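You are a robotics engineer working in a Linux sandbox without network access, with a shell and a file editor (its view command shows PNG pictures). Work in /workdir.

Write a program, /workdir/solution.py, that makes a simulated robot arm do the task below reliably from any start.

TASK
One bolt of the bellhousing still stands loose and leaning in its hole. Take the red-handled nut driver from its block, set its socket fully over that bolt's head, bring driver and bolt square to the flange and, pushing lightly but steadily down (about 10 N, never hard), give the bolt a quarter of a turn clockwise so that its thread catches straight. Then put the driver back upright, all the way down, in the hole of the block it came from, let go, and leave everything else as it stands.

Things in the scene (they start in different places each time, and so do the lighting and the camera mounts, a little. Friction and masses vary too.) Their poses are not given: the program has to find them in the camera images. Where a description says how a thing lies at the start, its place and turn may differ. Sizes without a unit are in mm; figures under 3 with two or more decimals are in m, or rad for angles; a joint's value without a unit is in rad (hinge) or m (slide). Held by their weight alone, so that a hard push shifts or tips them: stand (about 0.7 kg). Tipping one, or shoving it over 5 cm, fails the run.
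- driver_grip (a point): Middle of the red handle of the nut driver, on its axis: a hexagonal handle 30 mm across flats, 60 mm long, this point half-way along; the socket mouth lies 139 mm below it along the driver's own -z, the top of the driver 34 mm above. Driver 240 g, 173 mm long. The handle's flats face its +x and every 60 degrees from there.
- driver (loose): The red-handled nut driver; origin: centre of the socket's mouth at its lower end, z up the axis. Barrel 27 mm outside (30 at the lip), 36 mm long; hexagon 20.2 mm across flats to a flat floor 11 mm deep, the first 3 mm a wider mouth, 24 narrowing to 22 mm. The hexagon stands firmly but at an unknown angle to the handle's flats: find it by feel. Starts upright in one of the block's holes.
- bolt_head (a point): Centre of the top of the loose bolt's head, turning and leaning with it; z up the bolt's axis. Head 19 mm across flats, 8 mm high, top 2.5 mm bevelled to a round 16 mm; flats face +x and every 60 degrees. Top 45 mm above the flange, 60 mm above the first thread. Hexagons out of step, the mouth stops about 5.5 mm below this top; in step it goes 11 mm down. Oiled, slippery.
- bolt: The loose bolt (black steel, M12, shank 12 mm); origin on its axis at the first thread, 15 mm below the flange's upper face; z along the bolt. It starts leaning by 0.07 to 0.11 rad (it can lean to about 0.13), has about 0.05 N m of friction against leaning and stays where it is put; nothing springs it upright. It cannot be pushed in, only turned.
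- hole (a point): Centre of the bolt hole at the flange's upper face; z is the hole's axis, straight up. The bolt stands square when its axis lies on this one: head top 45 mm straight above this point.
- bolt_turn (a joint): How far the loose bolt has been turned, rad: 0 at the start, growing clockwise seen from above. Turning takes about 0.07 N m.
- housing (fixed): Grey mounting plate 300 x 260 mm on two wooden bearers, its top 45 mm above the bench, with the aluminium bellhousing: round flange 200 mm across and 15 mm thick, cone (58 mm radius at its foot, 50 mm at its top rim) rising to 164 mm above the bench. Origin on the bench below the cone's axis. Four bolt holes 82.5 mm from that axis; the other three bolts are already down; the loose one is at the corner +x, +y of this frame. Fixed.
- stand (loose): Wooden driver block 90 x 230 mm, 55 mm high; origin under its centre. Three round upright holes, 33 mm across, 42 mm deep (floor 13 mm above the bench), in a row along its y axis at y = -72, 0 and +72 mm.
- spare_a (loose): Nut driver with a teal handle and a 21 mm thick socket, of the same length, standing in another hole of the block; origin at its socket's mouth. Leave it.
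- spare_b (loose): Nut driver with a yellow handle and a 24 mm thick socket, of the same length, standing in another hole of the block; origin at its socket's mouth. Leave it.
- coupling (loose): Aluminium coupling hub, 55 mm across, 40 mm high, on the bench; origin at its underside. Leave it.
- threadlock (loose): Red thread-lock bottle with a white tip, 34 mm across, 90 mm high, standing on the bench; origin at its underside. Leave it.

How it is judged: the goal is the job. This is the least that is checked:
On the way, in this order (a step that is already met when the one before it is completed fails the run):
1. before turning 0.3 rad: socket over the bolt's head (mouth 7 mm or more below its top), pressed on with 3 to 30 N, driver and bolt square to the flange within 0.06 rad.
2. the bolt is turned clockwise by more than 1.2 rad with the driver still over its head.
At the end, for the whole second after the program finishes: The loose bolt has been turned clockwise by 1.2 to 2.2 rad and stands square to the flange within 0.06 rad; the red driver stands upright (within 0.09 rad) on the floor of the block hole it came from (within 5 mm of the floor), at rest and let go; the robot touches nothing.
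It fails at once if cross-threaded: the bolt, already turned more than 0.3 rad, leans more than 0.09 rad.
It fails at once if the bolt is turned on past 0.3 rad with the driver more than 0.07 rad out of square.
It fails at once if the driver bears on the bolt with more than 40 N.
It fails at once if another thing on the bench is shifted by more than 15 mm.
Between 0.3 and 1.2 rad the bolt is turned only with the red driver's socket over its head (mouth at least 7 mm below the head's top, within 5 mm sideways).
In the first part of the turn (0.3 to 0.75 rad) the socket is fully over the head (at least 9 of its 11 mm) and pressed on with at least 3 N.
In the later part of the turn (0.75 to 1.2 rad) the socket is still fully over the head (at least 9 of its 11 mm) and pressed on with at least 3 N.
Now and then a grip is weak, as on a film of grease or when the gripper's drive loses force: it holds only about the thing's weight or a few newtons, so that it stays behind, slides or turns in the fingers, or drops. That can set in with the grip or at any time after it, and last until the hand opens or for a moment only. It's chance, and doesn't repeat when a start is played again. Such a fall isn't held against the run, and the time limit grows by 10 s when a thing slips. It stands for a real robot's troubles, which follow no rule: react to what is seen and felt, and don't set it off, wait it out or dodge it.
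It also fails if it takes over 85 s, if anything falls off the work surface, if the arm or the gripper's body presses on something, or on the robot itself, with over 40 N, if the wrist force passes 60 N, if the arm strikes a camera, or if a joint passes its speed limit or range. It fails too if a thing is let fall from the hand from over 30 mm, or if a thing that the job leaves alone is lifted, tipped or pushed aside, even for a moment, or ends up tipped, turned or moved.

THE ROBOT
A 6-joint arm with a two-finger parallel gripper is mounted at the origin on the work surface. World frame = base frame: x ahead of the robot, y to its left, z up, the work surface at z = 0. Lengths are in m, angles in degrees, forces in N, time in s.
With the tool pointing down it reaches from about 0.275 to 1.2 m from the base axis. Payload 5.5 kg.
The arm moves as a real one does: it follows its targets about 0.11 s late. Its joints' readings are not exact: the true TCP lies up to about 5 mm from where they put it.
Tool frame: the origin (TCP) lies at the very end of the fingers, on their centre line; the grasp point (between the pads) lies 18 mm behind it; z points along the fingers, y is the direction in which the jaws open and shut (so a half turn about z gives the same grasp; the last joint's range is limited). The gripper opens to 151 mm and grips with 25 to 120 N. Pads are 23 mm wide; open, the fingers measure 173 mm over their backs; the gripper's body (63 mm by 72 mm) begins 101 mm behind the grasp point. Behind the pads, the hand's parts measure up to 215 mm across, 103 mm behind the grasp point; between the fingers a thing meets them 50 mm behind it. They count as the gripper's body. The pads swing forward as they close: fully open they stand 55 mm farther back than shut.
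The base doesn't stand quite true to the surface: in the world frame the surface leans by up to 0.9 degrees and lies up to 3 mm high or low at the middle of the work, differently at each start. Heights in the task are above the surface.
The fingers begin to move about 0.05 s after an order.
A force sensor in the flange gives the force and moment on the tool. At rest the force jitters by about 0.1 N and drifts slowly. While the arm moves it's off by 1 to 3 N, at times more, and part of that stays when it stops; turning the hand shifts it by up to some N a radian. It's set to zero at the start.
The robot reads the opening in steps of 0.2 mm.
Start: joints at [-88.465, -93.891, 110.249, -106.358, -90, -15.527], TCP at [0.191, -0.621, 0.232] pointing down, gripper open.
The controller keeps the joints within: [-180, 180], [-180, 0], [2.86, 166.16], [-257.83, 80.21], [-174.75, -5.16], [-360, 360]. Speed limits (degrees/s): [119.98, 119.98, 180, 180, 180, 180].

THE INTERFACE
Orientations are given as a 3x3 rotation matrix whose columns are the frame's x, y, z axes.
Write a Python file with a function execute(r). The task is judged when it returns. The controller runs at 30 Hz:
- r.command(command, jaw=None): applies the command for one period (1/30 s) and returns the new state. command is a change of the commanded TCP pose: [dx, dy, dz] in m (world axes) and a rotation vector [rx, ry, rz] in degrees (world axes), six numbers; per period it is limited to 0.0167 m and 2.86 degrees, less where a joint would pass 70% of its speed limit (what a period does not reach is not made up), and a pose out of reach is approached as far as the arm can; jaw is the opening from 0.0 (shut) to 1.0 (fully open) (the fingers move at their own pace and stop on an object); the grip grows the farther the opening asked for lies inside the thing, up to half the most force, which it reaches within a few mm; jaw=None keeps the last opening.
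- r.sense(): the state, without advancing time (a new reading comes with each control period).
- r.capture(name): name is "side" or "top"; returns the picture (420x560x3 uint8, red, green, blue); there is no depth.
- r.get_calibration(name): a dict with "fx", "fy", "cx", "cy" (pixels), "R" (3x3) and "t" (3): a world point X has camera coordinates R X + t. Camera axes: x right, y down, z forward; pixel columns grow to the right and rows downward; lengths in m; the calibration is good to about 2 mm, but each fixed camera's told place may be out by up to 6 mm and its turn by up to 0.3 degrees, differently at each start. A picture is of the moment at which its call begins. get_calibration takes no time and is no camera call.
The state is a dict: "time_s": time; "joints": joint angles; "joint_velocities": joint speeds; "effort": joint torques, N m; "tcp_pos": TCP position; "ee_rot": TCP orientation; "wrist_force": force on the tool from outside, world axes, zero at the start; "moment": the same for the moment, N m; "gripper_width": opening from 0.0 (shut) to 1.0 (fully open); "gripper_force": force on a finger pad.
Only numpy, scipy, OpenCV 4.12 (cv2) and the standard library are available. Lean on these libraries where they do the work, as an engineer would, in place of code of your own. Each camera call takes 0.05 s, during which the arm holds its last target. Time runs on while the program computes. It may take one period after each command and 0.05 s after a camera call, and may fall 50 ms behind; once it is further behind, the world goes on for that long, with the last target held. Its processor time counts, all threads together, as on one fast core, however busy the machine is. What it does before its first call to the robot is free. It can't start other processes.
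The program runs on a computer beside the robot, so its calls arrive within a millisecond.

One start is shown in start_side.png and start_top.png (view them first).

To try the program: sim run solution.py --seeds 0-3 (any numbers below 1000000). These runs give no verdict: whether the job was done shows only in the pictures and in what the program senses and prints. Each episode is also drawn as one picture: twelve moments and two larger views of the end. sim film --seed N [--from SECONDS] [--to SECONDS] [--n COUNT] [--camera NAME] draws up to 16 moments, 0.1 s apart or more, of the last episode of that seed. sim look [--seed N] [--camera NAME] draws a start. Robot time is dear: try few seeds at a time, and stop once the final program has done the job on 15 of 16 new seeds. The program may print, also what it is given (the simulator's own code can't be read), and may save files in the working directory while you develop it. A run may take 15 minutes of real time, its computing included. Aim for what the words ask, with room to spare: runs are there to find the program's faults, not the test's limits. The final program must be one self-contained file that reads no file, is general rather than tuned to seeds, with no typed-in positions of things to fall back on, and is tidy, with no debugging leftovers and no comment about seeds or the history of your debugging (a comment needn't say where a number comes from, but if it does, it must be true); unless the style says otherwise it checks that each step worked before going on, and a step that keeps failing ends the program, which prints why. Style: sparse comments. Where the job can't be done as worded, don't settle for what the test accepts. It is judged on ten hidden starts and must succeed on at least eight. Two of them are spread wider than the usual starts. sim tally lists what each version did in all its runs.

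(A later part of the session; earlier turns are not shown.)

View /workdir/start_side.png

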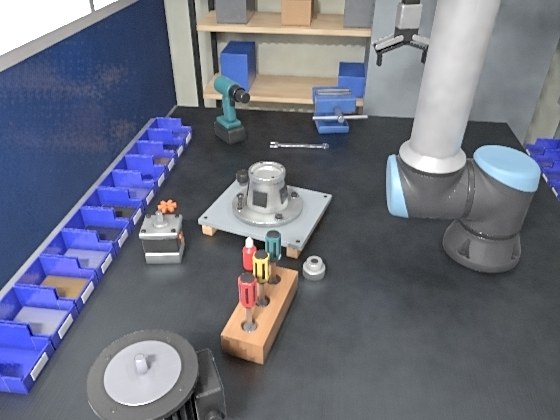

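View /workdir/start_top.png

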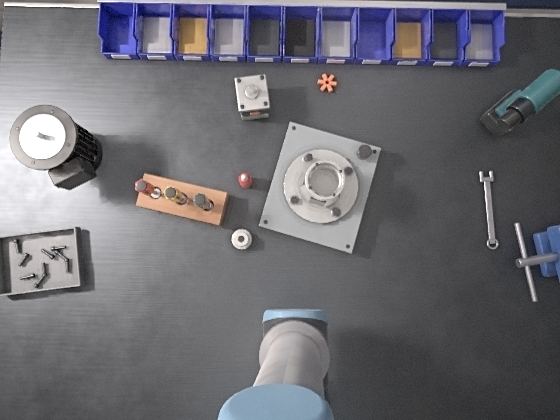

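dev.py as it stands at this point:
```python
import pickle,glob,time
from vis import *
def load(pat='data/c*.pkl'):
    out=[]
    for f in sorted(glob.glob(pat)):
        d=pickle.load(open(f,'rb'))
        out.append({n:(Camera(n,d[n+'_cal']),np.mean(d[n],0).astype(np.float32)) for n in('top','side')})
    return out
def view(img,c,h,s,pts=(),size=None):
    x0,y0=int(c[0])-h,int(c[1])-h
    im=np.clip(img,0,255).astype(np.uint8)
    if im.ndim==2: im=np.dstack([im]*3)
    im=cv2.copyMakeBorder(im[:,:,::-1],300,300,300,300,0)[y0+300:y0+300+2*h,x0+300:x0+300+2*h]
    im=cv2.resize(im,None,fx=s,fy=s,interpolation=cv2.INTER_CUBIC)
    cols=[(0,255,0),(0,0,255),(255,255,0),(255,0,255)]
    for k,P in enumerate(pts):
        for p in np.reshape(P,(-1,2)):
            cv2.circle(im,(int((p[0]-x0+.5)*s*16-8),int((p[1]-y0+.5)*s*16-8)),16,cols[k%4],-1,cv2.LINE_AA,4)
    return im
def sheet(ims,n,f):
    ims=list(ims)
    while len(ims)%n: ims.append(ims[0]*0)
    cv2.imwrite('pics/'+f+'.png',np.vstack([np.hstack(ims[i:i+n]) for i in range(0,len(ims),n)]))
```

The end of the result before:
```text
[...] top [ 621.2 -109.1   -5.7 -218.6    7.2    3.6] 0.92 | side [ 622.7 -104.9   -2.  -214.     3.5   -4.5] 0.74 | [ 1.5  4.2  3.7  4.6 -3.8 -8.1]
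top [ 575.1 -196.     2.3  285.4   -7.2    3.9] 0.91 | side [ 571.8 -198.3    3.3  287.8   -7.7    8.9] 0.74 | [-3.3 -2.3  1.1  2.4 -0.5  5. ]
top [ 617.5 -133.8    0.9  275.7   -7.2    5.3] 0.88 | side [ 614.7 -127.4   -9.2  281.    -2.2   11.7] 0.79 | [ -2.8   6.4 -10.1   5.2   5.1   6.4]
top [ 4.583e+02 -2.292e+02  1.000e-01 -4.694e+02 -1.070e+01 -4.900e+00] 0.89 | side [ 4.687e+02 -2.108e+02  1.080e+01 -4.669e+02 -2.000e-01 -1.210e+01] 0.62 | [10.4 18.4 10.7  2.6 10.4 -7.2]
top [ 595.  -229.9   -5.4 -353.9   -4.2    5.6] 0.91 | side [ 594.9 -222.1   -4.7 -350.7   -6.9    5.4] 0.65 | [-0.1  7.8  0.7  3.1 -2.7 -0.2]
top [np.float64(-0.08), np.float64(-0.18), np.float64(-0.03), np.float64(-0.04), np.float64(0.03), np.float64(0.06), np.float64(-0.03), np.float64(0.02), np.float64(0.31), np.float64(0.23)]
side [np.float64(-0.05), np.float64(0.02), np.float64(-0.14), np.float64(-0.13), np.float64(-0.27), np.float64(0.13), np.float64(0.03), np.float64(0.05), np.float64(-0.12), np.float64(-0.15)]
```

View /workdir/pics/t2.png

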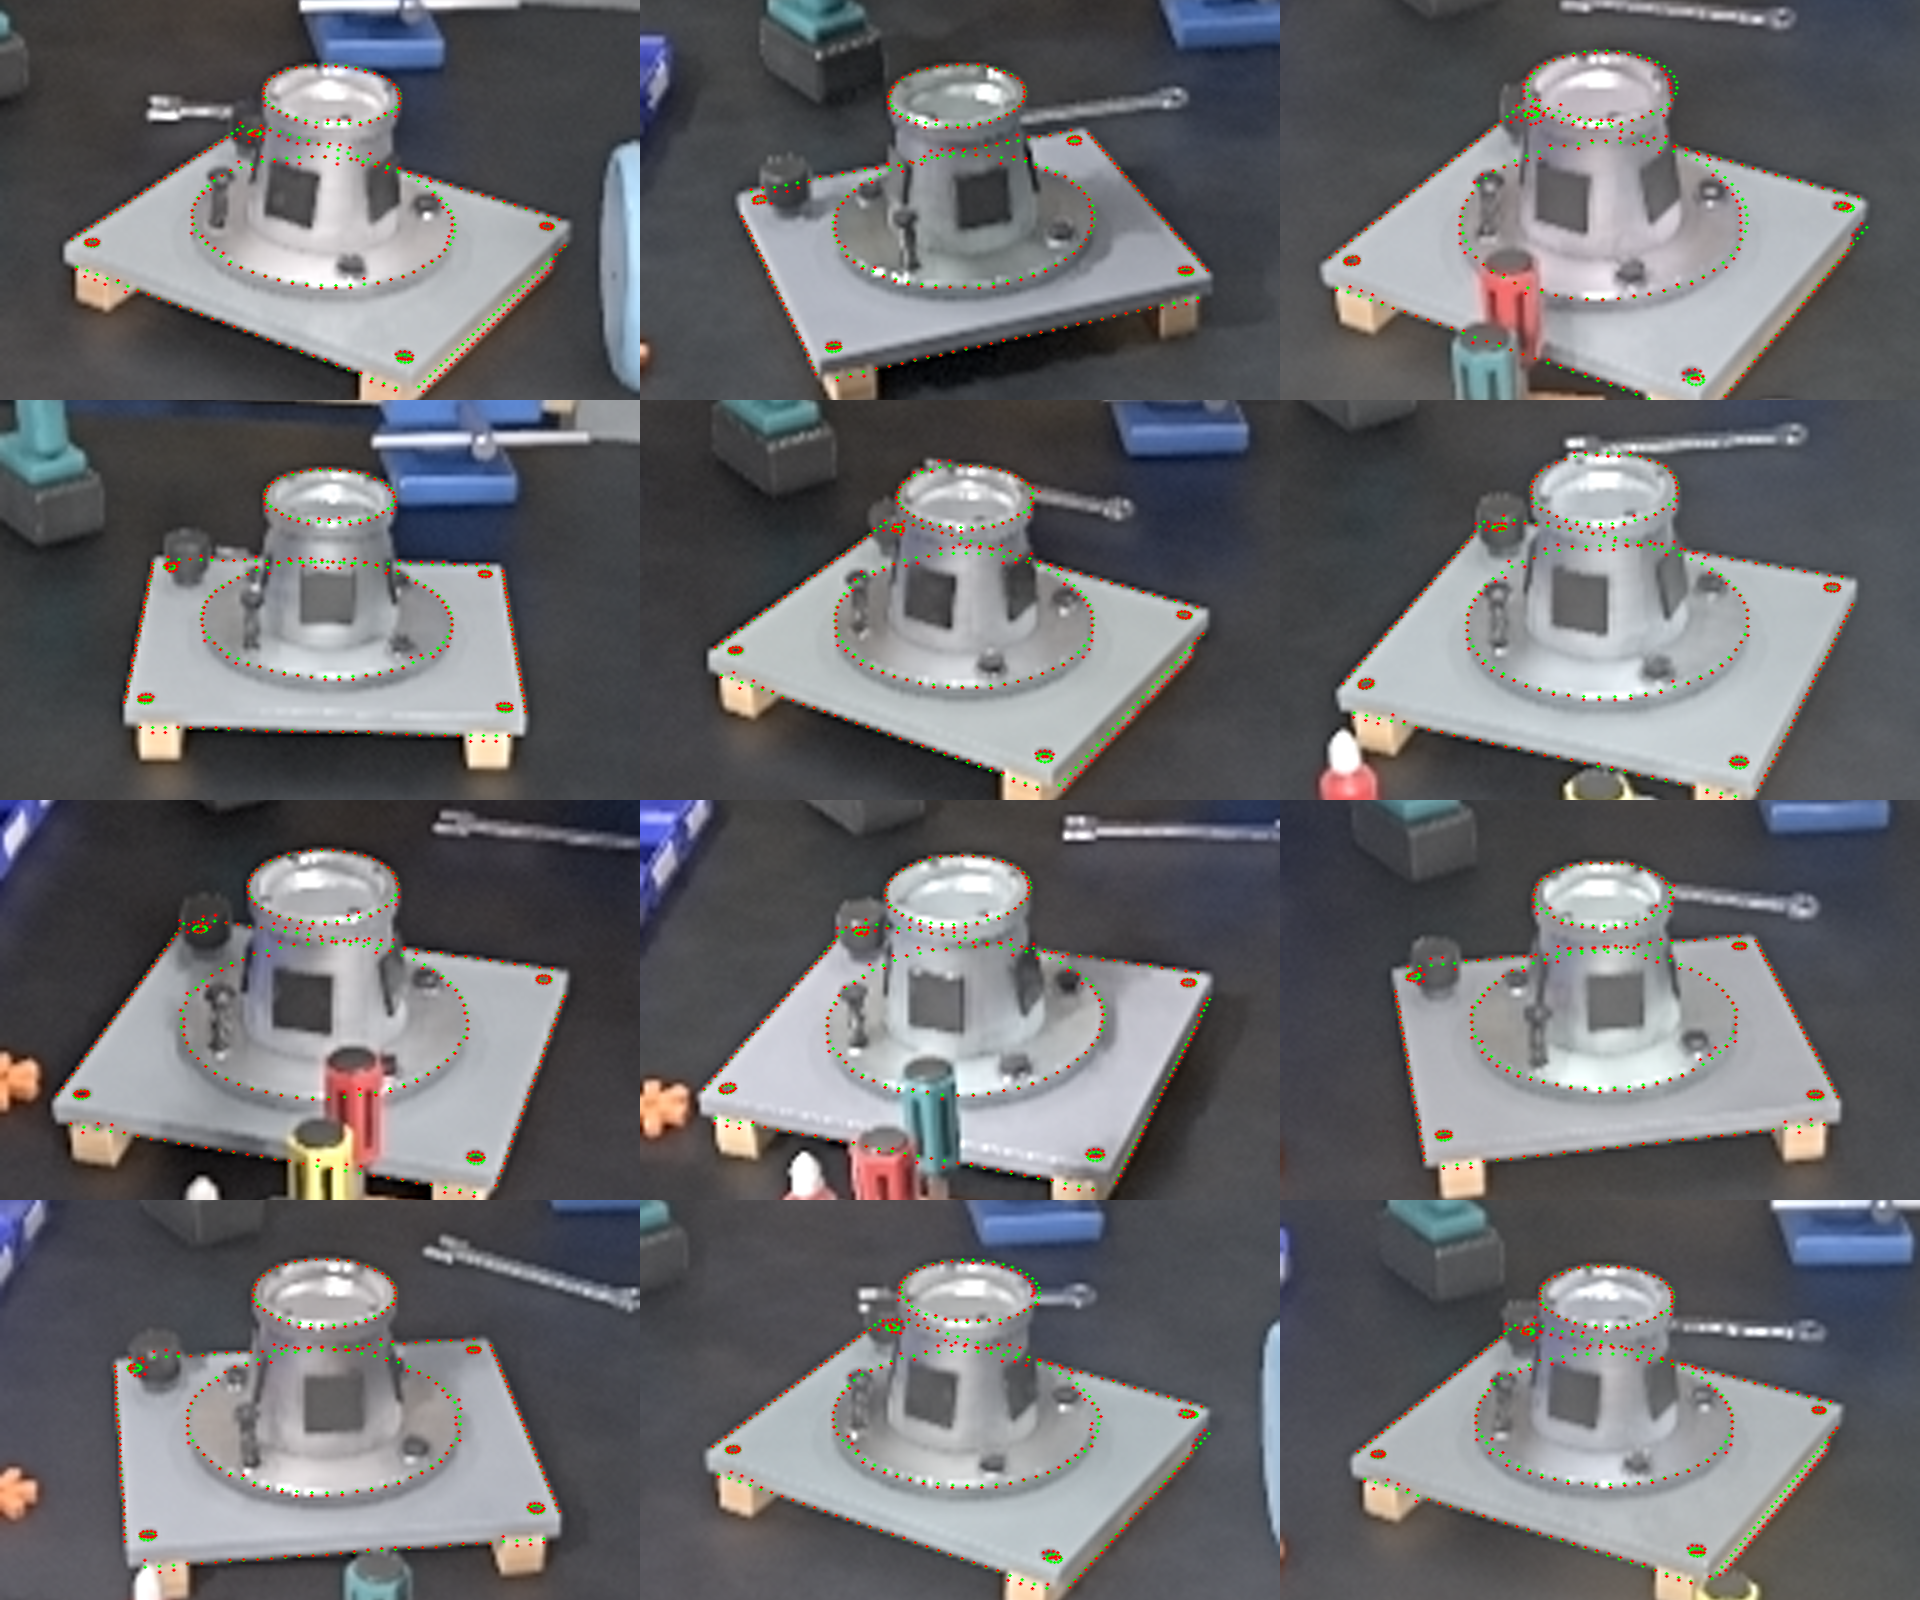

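```bash
cd /workdir; cat >> vis.py <<'E'

def redness(img):
    r, g, b = np.moveaxis(img, 2, 0)
    return np.clip((r - g - 1.5 * abs(g - b)) / (r + 20), 0, 0.5)

def hull_outline(cam, corners, spacing):
    """Silhouette of a convex body: points and tangents."""
    order = cv2.convexHull(cam.project(corners).astype(np.float32), clockwise=True, returnPoints=False)[:, 0]
    ring = corners[order]
    return join([segment(a, b, max(2, int(np.linalg.norm(b - a) / spacing))) for a, b in zip(ring, np.roll(ring, -1, 0))])
E
cat > t4.py <<'E'
from dev import *
np.set_printoptions(suppress=True,linewidth=200)
D=load();ims=[];ims2=[];ims3=[]
BOX=np.array([[x,y,z] for x in(-.045,.045) for y in(-.115,.115) for z in(0,.055)])
for d in D:
    cam,img=d['top'];t=time.time()
    h=find_rectangle(cam,woodness(img),0.045,(0.09,0.23))[1]
    res=[]
    for n in('top','side'):
        cam,img=d[n]
        P,T=hull_outline(cam,place(h,BOX),.008); P=(P-h[:3])@rot_z(h[3]);T=T@rot_z(h[3])
        f=lambda p:(place(p,P),T@rot_z(p[3]).T,1)
        p,q=fit_outline([(cam,img[...,0]-img[...,2],f,15)],h,[.01,.01,.004,.03 if n=='top' else .005],(6,3,2,1.5))
        res.append(p);print(n,(p*1000).round(1),round(q,2),end=' | ')
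        ex=[place(p,circle([0,y,z],r,14)[0]) for y in(-.072,0,.072) for z,r in((.055,.0165),(.186,.012))]
        (ims if n=='top' else ims2).append(view(img,cam.project(place(p,[0,0,.09])),60 if n=='top' else 80,8 if n=='top' else 6,[cam.project(f(p)[0]),fit_outline.last[0][0][2],cam.project(np.vstack(ex))]))
        h=p
    print(((res[1]-res[0])*1000).round(1))
sheet([i[200:700] for i in ims[:8]],2,'t');sheet([i[:,240:720] for i in ims2[:8]],4,'t2')
E
python3 t4.py
```

View /workdir/pics/t2.png

View /workdir/pics/t.png

```text
top [464.2 346.   -1.1 -61.7] 0.97 | side [456.9 336.1  -2.9 -58.9] 0.96 | [ -7.3 -10.   -1.7   2.8]
top [ 568.2  407.4   -7.4 -241.1] 0.89 | side [ 569.2  390.1   -4.  -239.7] 0.59 | [  1.1 -17.3   3.4   1.3]
top [607.3 211.2  -6.  -33. ] 0.94 | side [610.6 202.3 -10.3 -21.7] 0.7 | [ 3.3 -8.9 -4.3 11.2]
top [ 458.3  411.5   -1.6 -183.7] 0.93 | side [ 463.1  397.4  -14.5 -176.3] 0.4 | [  4.8 -14.2 -12.9   7.4]
top [639.9 325.1  -4.2  55.5] 0.88 | side [641.3 317.2  -9.3  66.1] 0.67 | [ 1.4 -7.9 -5.  10.5]
top [ 497.4  320.3   -5.9 -150.6] 0.97 | side [ 500.6  311.4   -3.1 -149.6] 0.82 | [ 3.3 -8.9  2.8  1. ]
top [563.7 221.6  -2.1 -81.6] 0.97 | side [564.7 223.5   3.7 -83.8] 0.79 | [ 1.   1.9  5.8 -2.2]
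top [ 612.2  222.9   -7.  -181.1] 0.97 | side [ 611.6  212.1   -7.2 -178.4] 0.84 | [ -0.6 -10.8  -0.2   2.7]
top [562.  325.3  -8.2  -3.1] 0.97 | side [559.  307.9 -10.8   5.4] 0.86 | [ -3.  -17.4  -2.7   8.5]
top [512.3 289.   -5.8 357.8] 0.98 | side [504.1 284.7 -12.6 359.6] 0.84 | [-8.2 -4.2 -6.8  1.8]
top [ 495.4  410.6   -3.8 -472.6] 0.98 | side [ 507.2  406.4   -4.4 -471.7] 0.72 | [11.8 -4.2 -0.5  1. ]
top [450.6 238.6  -1.1 356.7] 0.98 | side [447.4 234.9  -5.5 360.7] 0.67 | [-3.2 -3.6 -4.4  4. ]
```

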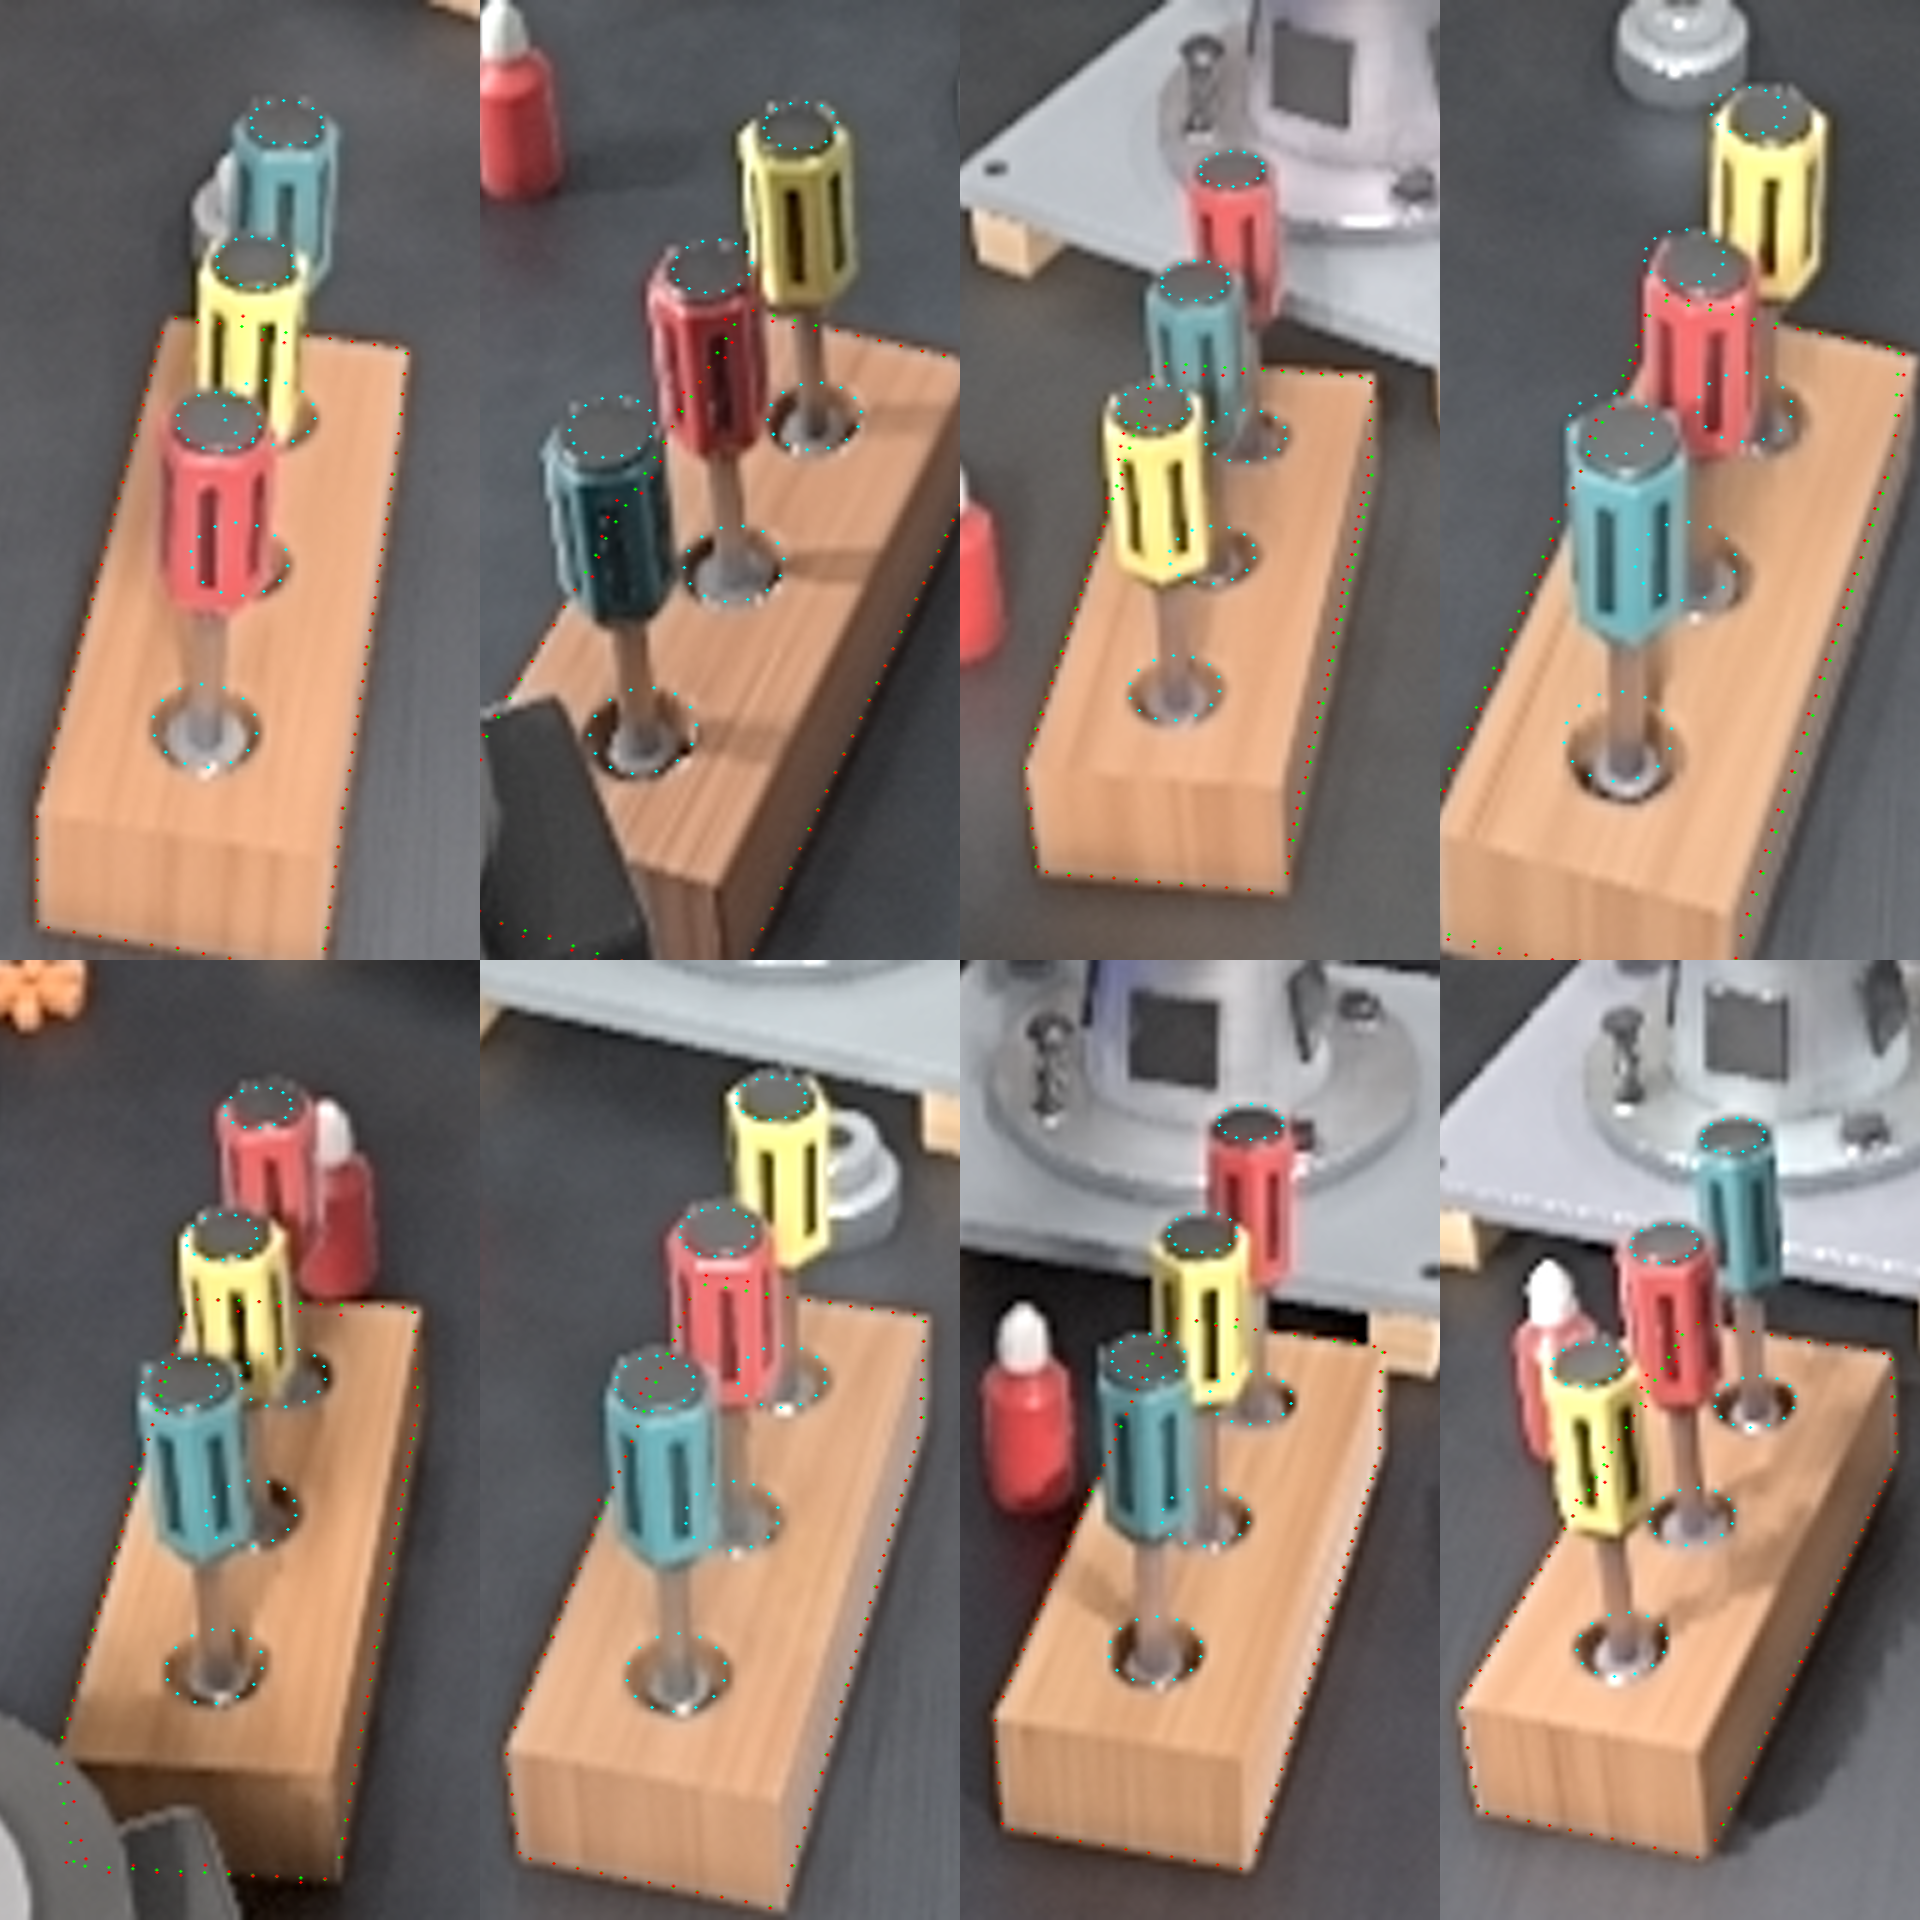

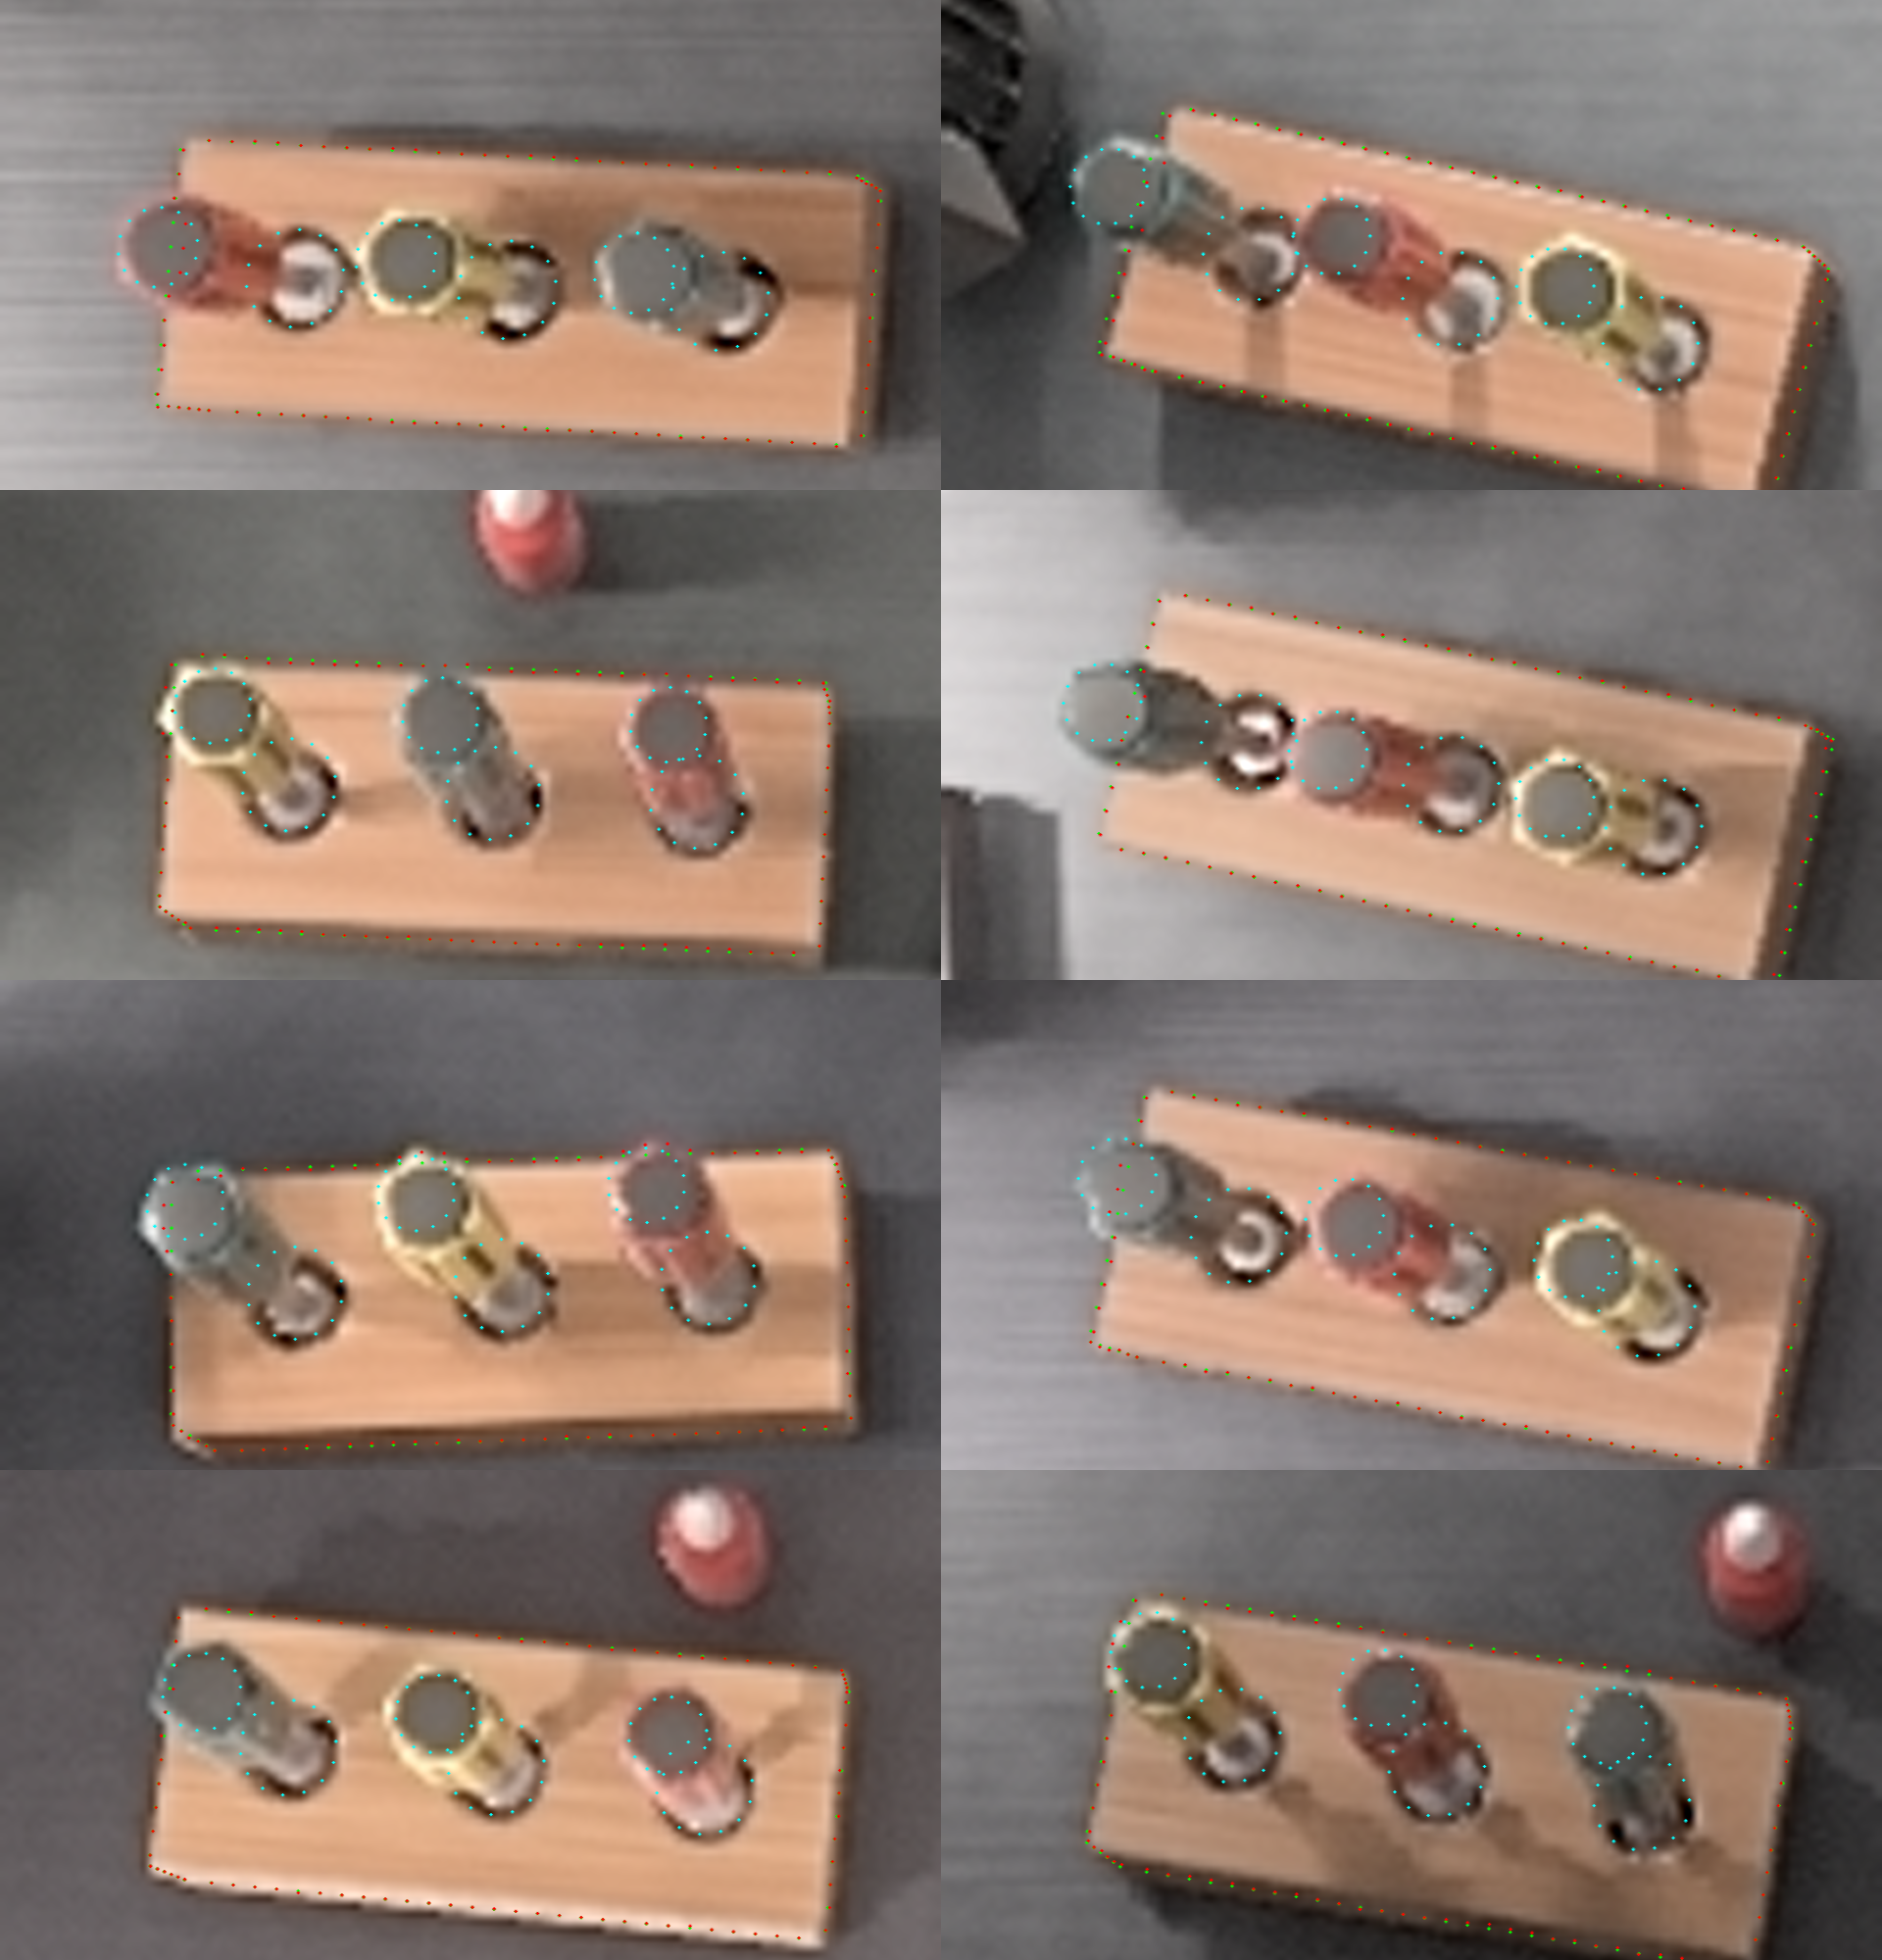

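```bash
cd /workdir; cat >> vis.py <<'E'

BOX=np.array([[x,y,z] for x in(-.045,.045) for y in(-.115,.115) for z in(0,.055)])
def fit_stand(cam,img,h,sy):
    P,T=hull_outline(cam,place(h,BOX),.008); P=(P-h[:3])@rot_z(h[3]);T=T@rot_z(h[3])
    f=lambda p:(place(p,P),T@rot_z(p[3]).T,1)
    return fit_outline([(cam,img[...,0]-img[...,2],f,15)],h,[.01,.01,.004,sy],(6,3,2,1.5))[0]
def flats_angle(cam,img,top):
    eye=unit((cam.pos-top)*[1,1,0]); right=np.cross(UP,eye)
    s=np.arange(-13,13.1,.5)*1e-3
    pts=top+s[:,None]*right+np.sqrt(.016**2-s**2)[:,None]*eye
    prof=sample(np.log(img[...,0]+10),cam.project(pts-np.arange(.016,.034,.002)[:,None,None]*UP)).mean(0)
    best=(-9,)
    for a in np.radians(np.arange(-30,30,1.)):
        for ds in np.arange(-1.5,1.6,.5)*1e-3:
            m=sum(np.cos(b)*np.exp(-.5*((s-ds-.0152*np.sin(b))/.002)**2) for b in a+np.radians([-60,0,60]))
            q=-np.corrcoef(m,prof)[0,1]-0.03*(ds/1e-3)**2
            if q>best[0]: best=(q,a+np.arctan2(eye[1],eye[0]),ds)
    return best
def find_driver(d):
    cam,img=d['top']
    h=find_rectangle(cam,woodness(img),0.045,(0.09,0.23))[1]
    poses={'top':fit_stand(cam,img,h,.03)}
    poses['side']=fit_stand(*d['side'],poses['top'],.005)
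    sc=[]
    for y in(-.072,0,.072):
        sc.append([sample(redness(d[n][1]),d[n][0].project(place(poses[n],circle([0,y,.172],.012)[0]))).mean() for n in d])
    y=(np.argmax(np.sum(sc,1))-1)*.072
    tops={}
    for n,(cam,img) in d.items():
        f=lambda p:(*circle(p,.0125,24),-1)
        tops[n]=fit_outline([(cam,img[...,0]-.5*img[...,1]-.5*img[...,2],f,15)],place(poses[n],[0,y,.186]),[.002,.002,.002],(3,2,1.5))[0]
    return poses,tops,flats_angle(*d['side'],tops['side']),np.round(sc,2)
E
cat > t5.py <<'E'
from dev import *
np.set_printoptions(suppress=True,linewidth=200)
D=load();ims=[];ims2=[]
for d in D:
    poses,tops,fa,sc=find_driver(d)
    print(tops['top'].round(4),((tops['side']-tops['top'])*1000).round(1),np.round(fa,4),np.ravel(sc))
    for n,(cam,img) in d.items():
        a=fa[1]+np.radians(np.arange(30,390,60))
        H=tops[n]+np.c_[np.cos(a),np.sin(a),0*a]*.0173-[0,0,.004]
        (ims if n=='top' else ims2).append(view(img,cam.project(tops[n]-[0,0,.02]),20,8,[cam.project(circle(tops[n],.0125)[0]),cam.project(np.vstack([H,H-[0,0,.06]]))]))
sheet(ims+ims2,6,'t')
E
python3 t5.py
cat > ex1.py <<'E'
import sys,pickle; sys.path.insert(0,'/workdir')
exec(open('/workdir/vis.py').read())
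def down(yaw):
    return rot_z(yaw)@np.array([[0,-1.,0],[-1,0,0],[0,0,-1]])
def execute(r):
    log=[];pics=[]
    cams={n:Camera(n,r.get_calibration(n)) for n in('top','side')}
    def snap(tag):
        d={n:np.mean([r.capture(n) for _ in range(2)],0).astype(np.float32) for n in cams}
        pics.append((tag,r.sense(),d));return d
    d=snap('start');d={n:(cams[n],d[n]) for n in d}
    poses,tops,fa,sc=find_driver(d)
    h=find_rectangle(cams['top'],np.log(d['top'][1].min(2)+10),0.045,(0.3,0.26))[1]
    s=r.sense();print('t',s['time_s'])
    C=[s['tcp_pos'].copy(),s['ee_rot'].copy()];tag=['']
    def step(p,R,jaw=None):
        s=r.command(np.r_[p-C[0],Rotation.from_matrix(R@C[1].T).as_rotvec(degrees=True)],jaw)
        C[0],C[1]=p.copy(),R.copy();log.append(dict(s,cmd=p.copy(),tag=tag[0]));return s
    def move(p,R=None,v=.3,jaw=None,wait=10):
        p=np.array(p);R=C[1] if R is None else R
        p0,R0=C[0].copy(),C[1].copy();w=Rotation.from_matrix(R@R0.T).as_rotvec()
        n=int(max(np.linalg.norm(p-p0)/v*1.57,np.linalg.norm(w)/1.4*1.57,.3)*30)+1
        for i in range(1,n+1):
            u=.5-.5*np.cos(np.pi*i/n);step(p0+u*(p-p0),rot(w*u)@R0,jaw)
        hold(wait)
    def hold(n,jaw=None):
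        for i in range(n): step(C[0],C[1],jaw)
    top=(tops['top']+tops['side'])/2;top[2]=.186
    yaw=(fa[1]-poses['top'][3]+np.pi/6)%(np.pi/3)-np.pi/6+poses['top'][3]
    R=down(yaw);print(top,yaw)
    tag[0]='go';move([.5,-.3,.33],down(0),jaw=.4,wait=0);move(top+[0,0,.12],R);hold(10);snap('high')
    move(top+[0,0,.02]);snap('above')
    tag[0]='down';move(top+[0,0,-.058],v=.1);snap('around')
    tag[0]='close';hold(40,0.);snap('closed');g=C[0].copy()
    tag[0]='lift';move(g+[0,0,.06],v=.1,wait=20);snap('lift');move(g+[0,0,.21])
    hole=place(h,[.0583,.0583,.105])
    tag[0]='carry';move(np.r_[hole[:2],C[0][2]],down(0));snap('over')
    tag[0]='lower';move(hole+[0,0,.115+.025],wait=20);snap('near0')
    tag[0]='spin';move(C[0],down(1.57));snap('near90');move(C[0],down(0),wait=0);move(C[0],down(-1.57));snap('near-90');move(C[0],down(0))
    tag[0]='tilt';p=C[0].copy();move(p+[.05,0,.06],rot([0,.35,0])@down(0));snap('tilt');move(p+[0,0,.06],down(0));move(p+[-.05,.12,.06]);snap('aside');move(p+[0,0,.06]);move(p,wait=20)
    tag[0]='touch';f0=np.mean([l['wrist_force'] for l in log[-8:]],0)
    for i in range(150):
        s=step(C[0]-[0,0,.0003 if i>30 else .0005],C[1])
        if s['wrist_force'][2]-f0[2]>4:break
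    tag[0]='held';hold(30);snap('touch')
    tag[0]='back'
    for i in range(30): step(C[0]+[0,0,.0001],C[1])
    move(C[0]+[0,0,.1])
    pickle.dump((log,pics,{n:r.get_calibration(n) for n in cams}),open('/workdir/ex1.pkl','wb'))
E
sim run ex1.py --seeds 5
```

View /workdir/pics/t.png

```text
[0.4688 0.4149 0.1838] [-7.5 -6.5 -1.2] [0.9669 1.5501 0.    ] [0.   0.   0.   0.   0.17 0.34]
[0.5679 0.4042 0.1775] [  2.8 -12.3   2.9] [0.66   1.8436 0.    ] [0.   0.   0.17 0.27 0.   0.  ]
[0.6044 0.1381 0.1797] [ 4.4 -7.3 -4.7] [ 0.9614  2.092  -0.0005] [0.15 0.38 0.   0.   0.   0.  ]
[0.4565 0.4101 0.1837] [  1.3 -10.9 -14.7] [0.9922 1.9575 0.    ] [0.   0.   0.13 0.25 0.   0.  ]
[0.6417 0.2501 0.1807] [ 2.2 -5.3 -4.1] [0.9899 1.8952 0.    ] [0.13 0.37 0.   0.   0.   0.  ]
[0.4955 0.3165 0.1787] [ 3.1 -5.8  4.5] [0.9602 1.7181 0.    ] [0.   0.   0.15 0.34 0.   0.  ]
[0.5578 0.1484 0.1836] [1.4 4.5 4.5] [0.7743 1.3206 0.    ] [0.12 0.39 0.   0.   0.   0.  ]
[0.61   0.2198 0.178 ] [ 0.9 -7.9  0.8] [0.7808 1.6341 0.    ] [0.   0.   0.12 0.37 0.   0.  ]
[0.5615 0.3232 0.177 ] [ -2.6 -15.5  -1.6] [0.9501 1.9313 0.    ] [0.   0.   0.13 0.35 0.   0.01]
[0.486  0.3558 0.1798] [-5.4 -1.9 -8.4] [0.8207 2.0113 0.0005] [0.   0.   0.   0.   0.11 0.29]
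[0.5269 0.4738 0.1816] [12.2 -1.2 -2.1] [0.8638 1.5924 0.    ] [0.   0.   0.   0.   0.15 0.26]
[0.4516 0.2363 0.1843] [-2.3 -0.9 -4.5] [0.9603 1.1548 0.0005] [0.   0.   0.13 0.3  0.   0.  ]
seed 5: stopped at 36.49 s: the program stopped with an error, or used up its computing time (36.49 s, 0.42 s of it while the program computed)
  peaks (forces smoothed over 0.04 s; joint_speed as a share of its limit): {'wrist_N': 6.63, 'joint_speed': 0.55}
  printed:
    Traceback (most recent call last):
      File "/workdir/ex1.py", line 49, in execute
        pickle.dump((log,pics,{n:r.get_calibration(n) for n in cams}),open('/workdir/ex1.pkl','wb'))
        ~~~~~~~~~~~^^^^^^^^^^^^^^^^^^^^^^^^^^^^^^^^^^^^^^^^^^^^^^^^^^^^^^^^^^^^^^^^^^^^^^^^^^^^^^^^^
    OSError: [Errno 27] File too large
    t 0.625
    [0.61033739 0.21632764 0.186     ] -0.49529161514745157
seed 5 drawn, picture: /workdir/pics/film_13_5.png
1 run
```

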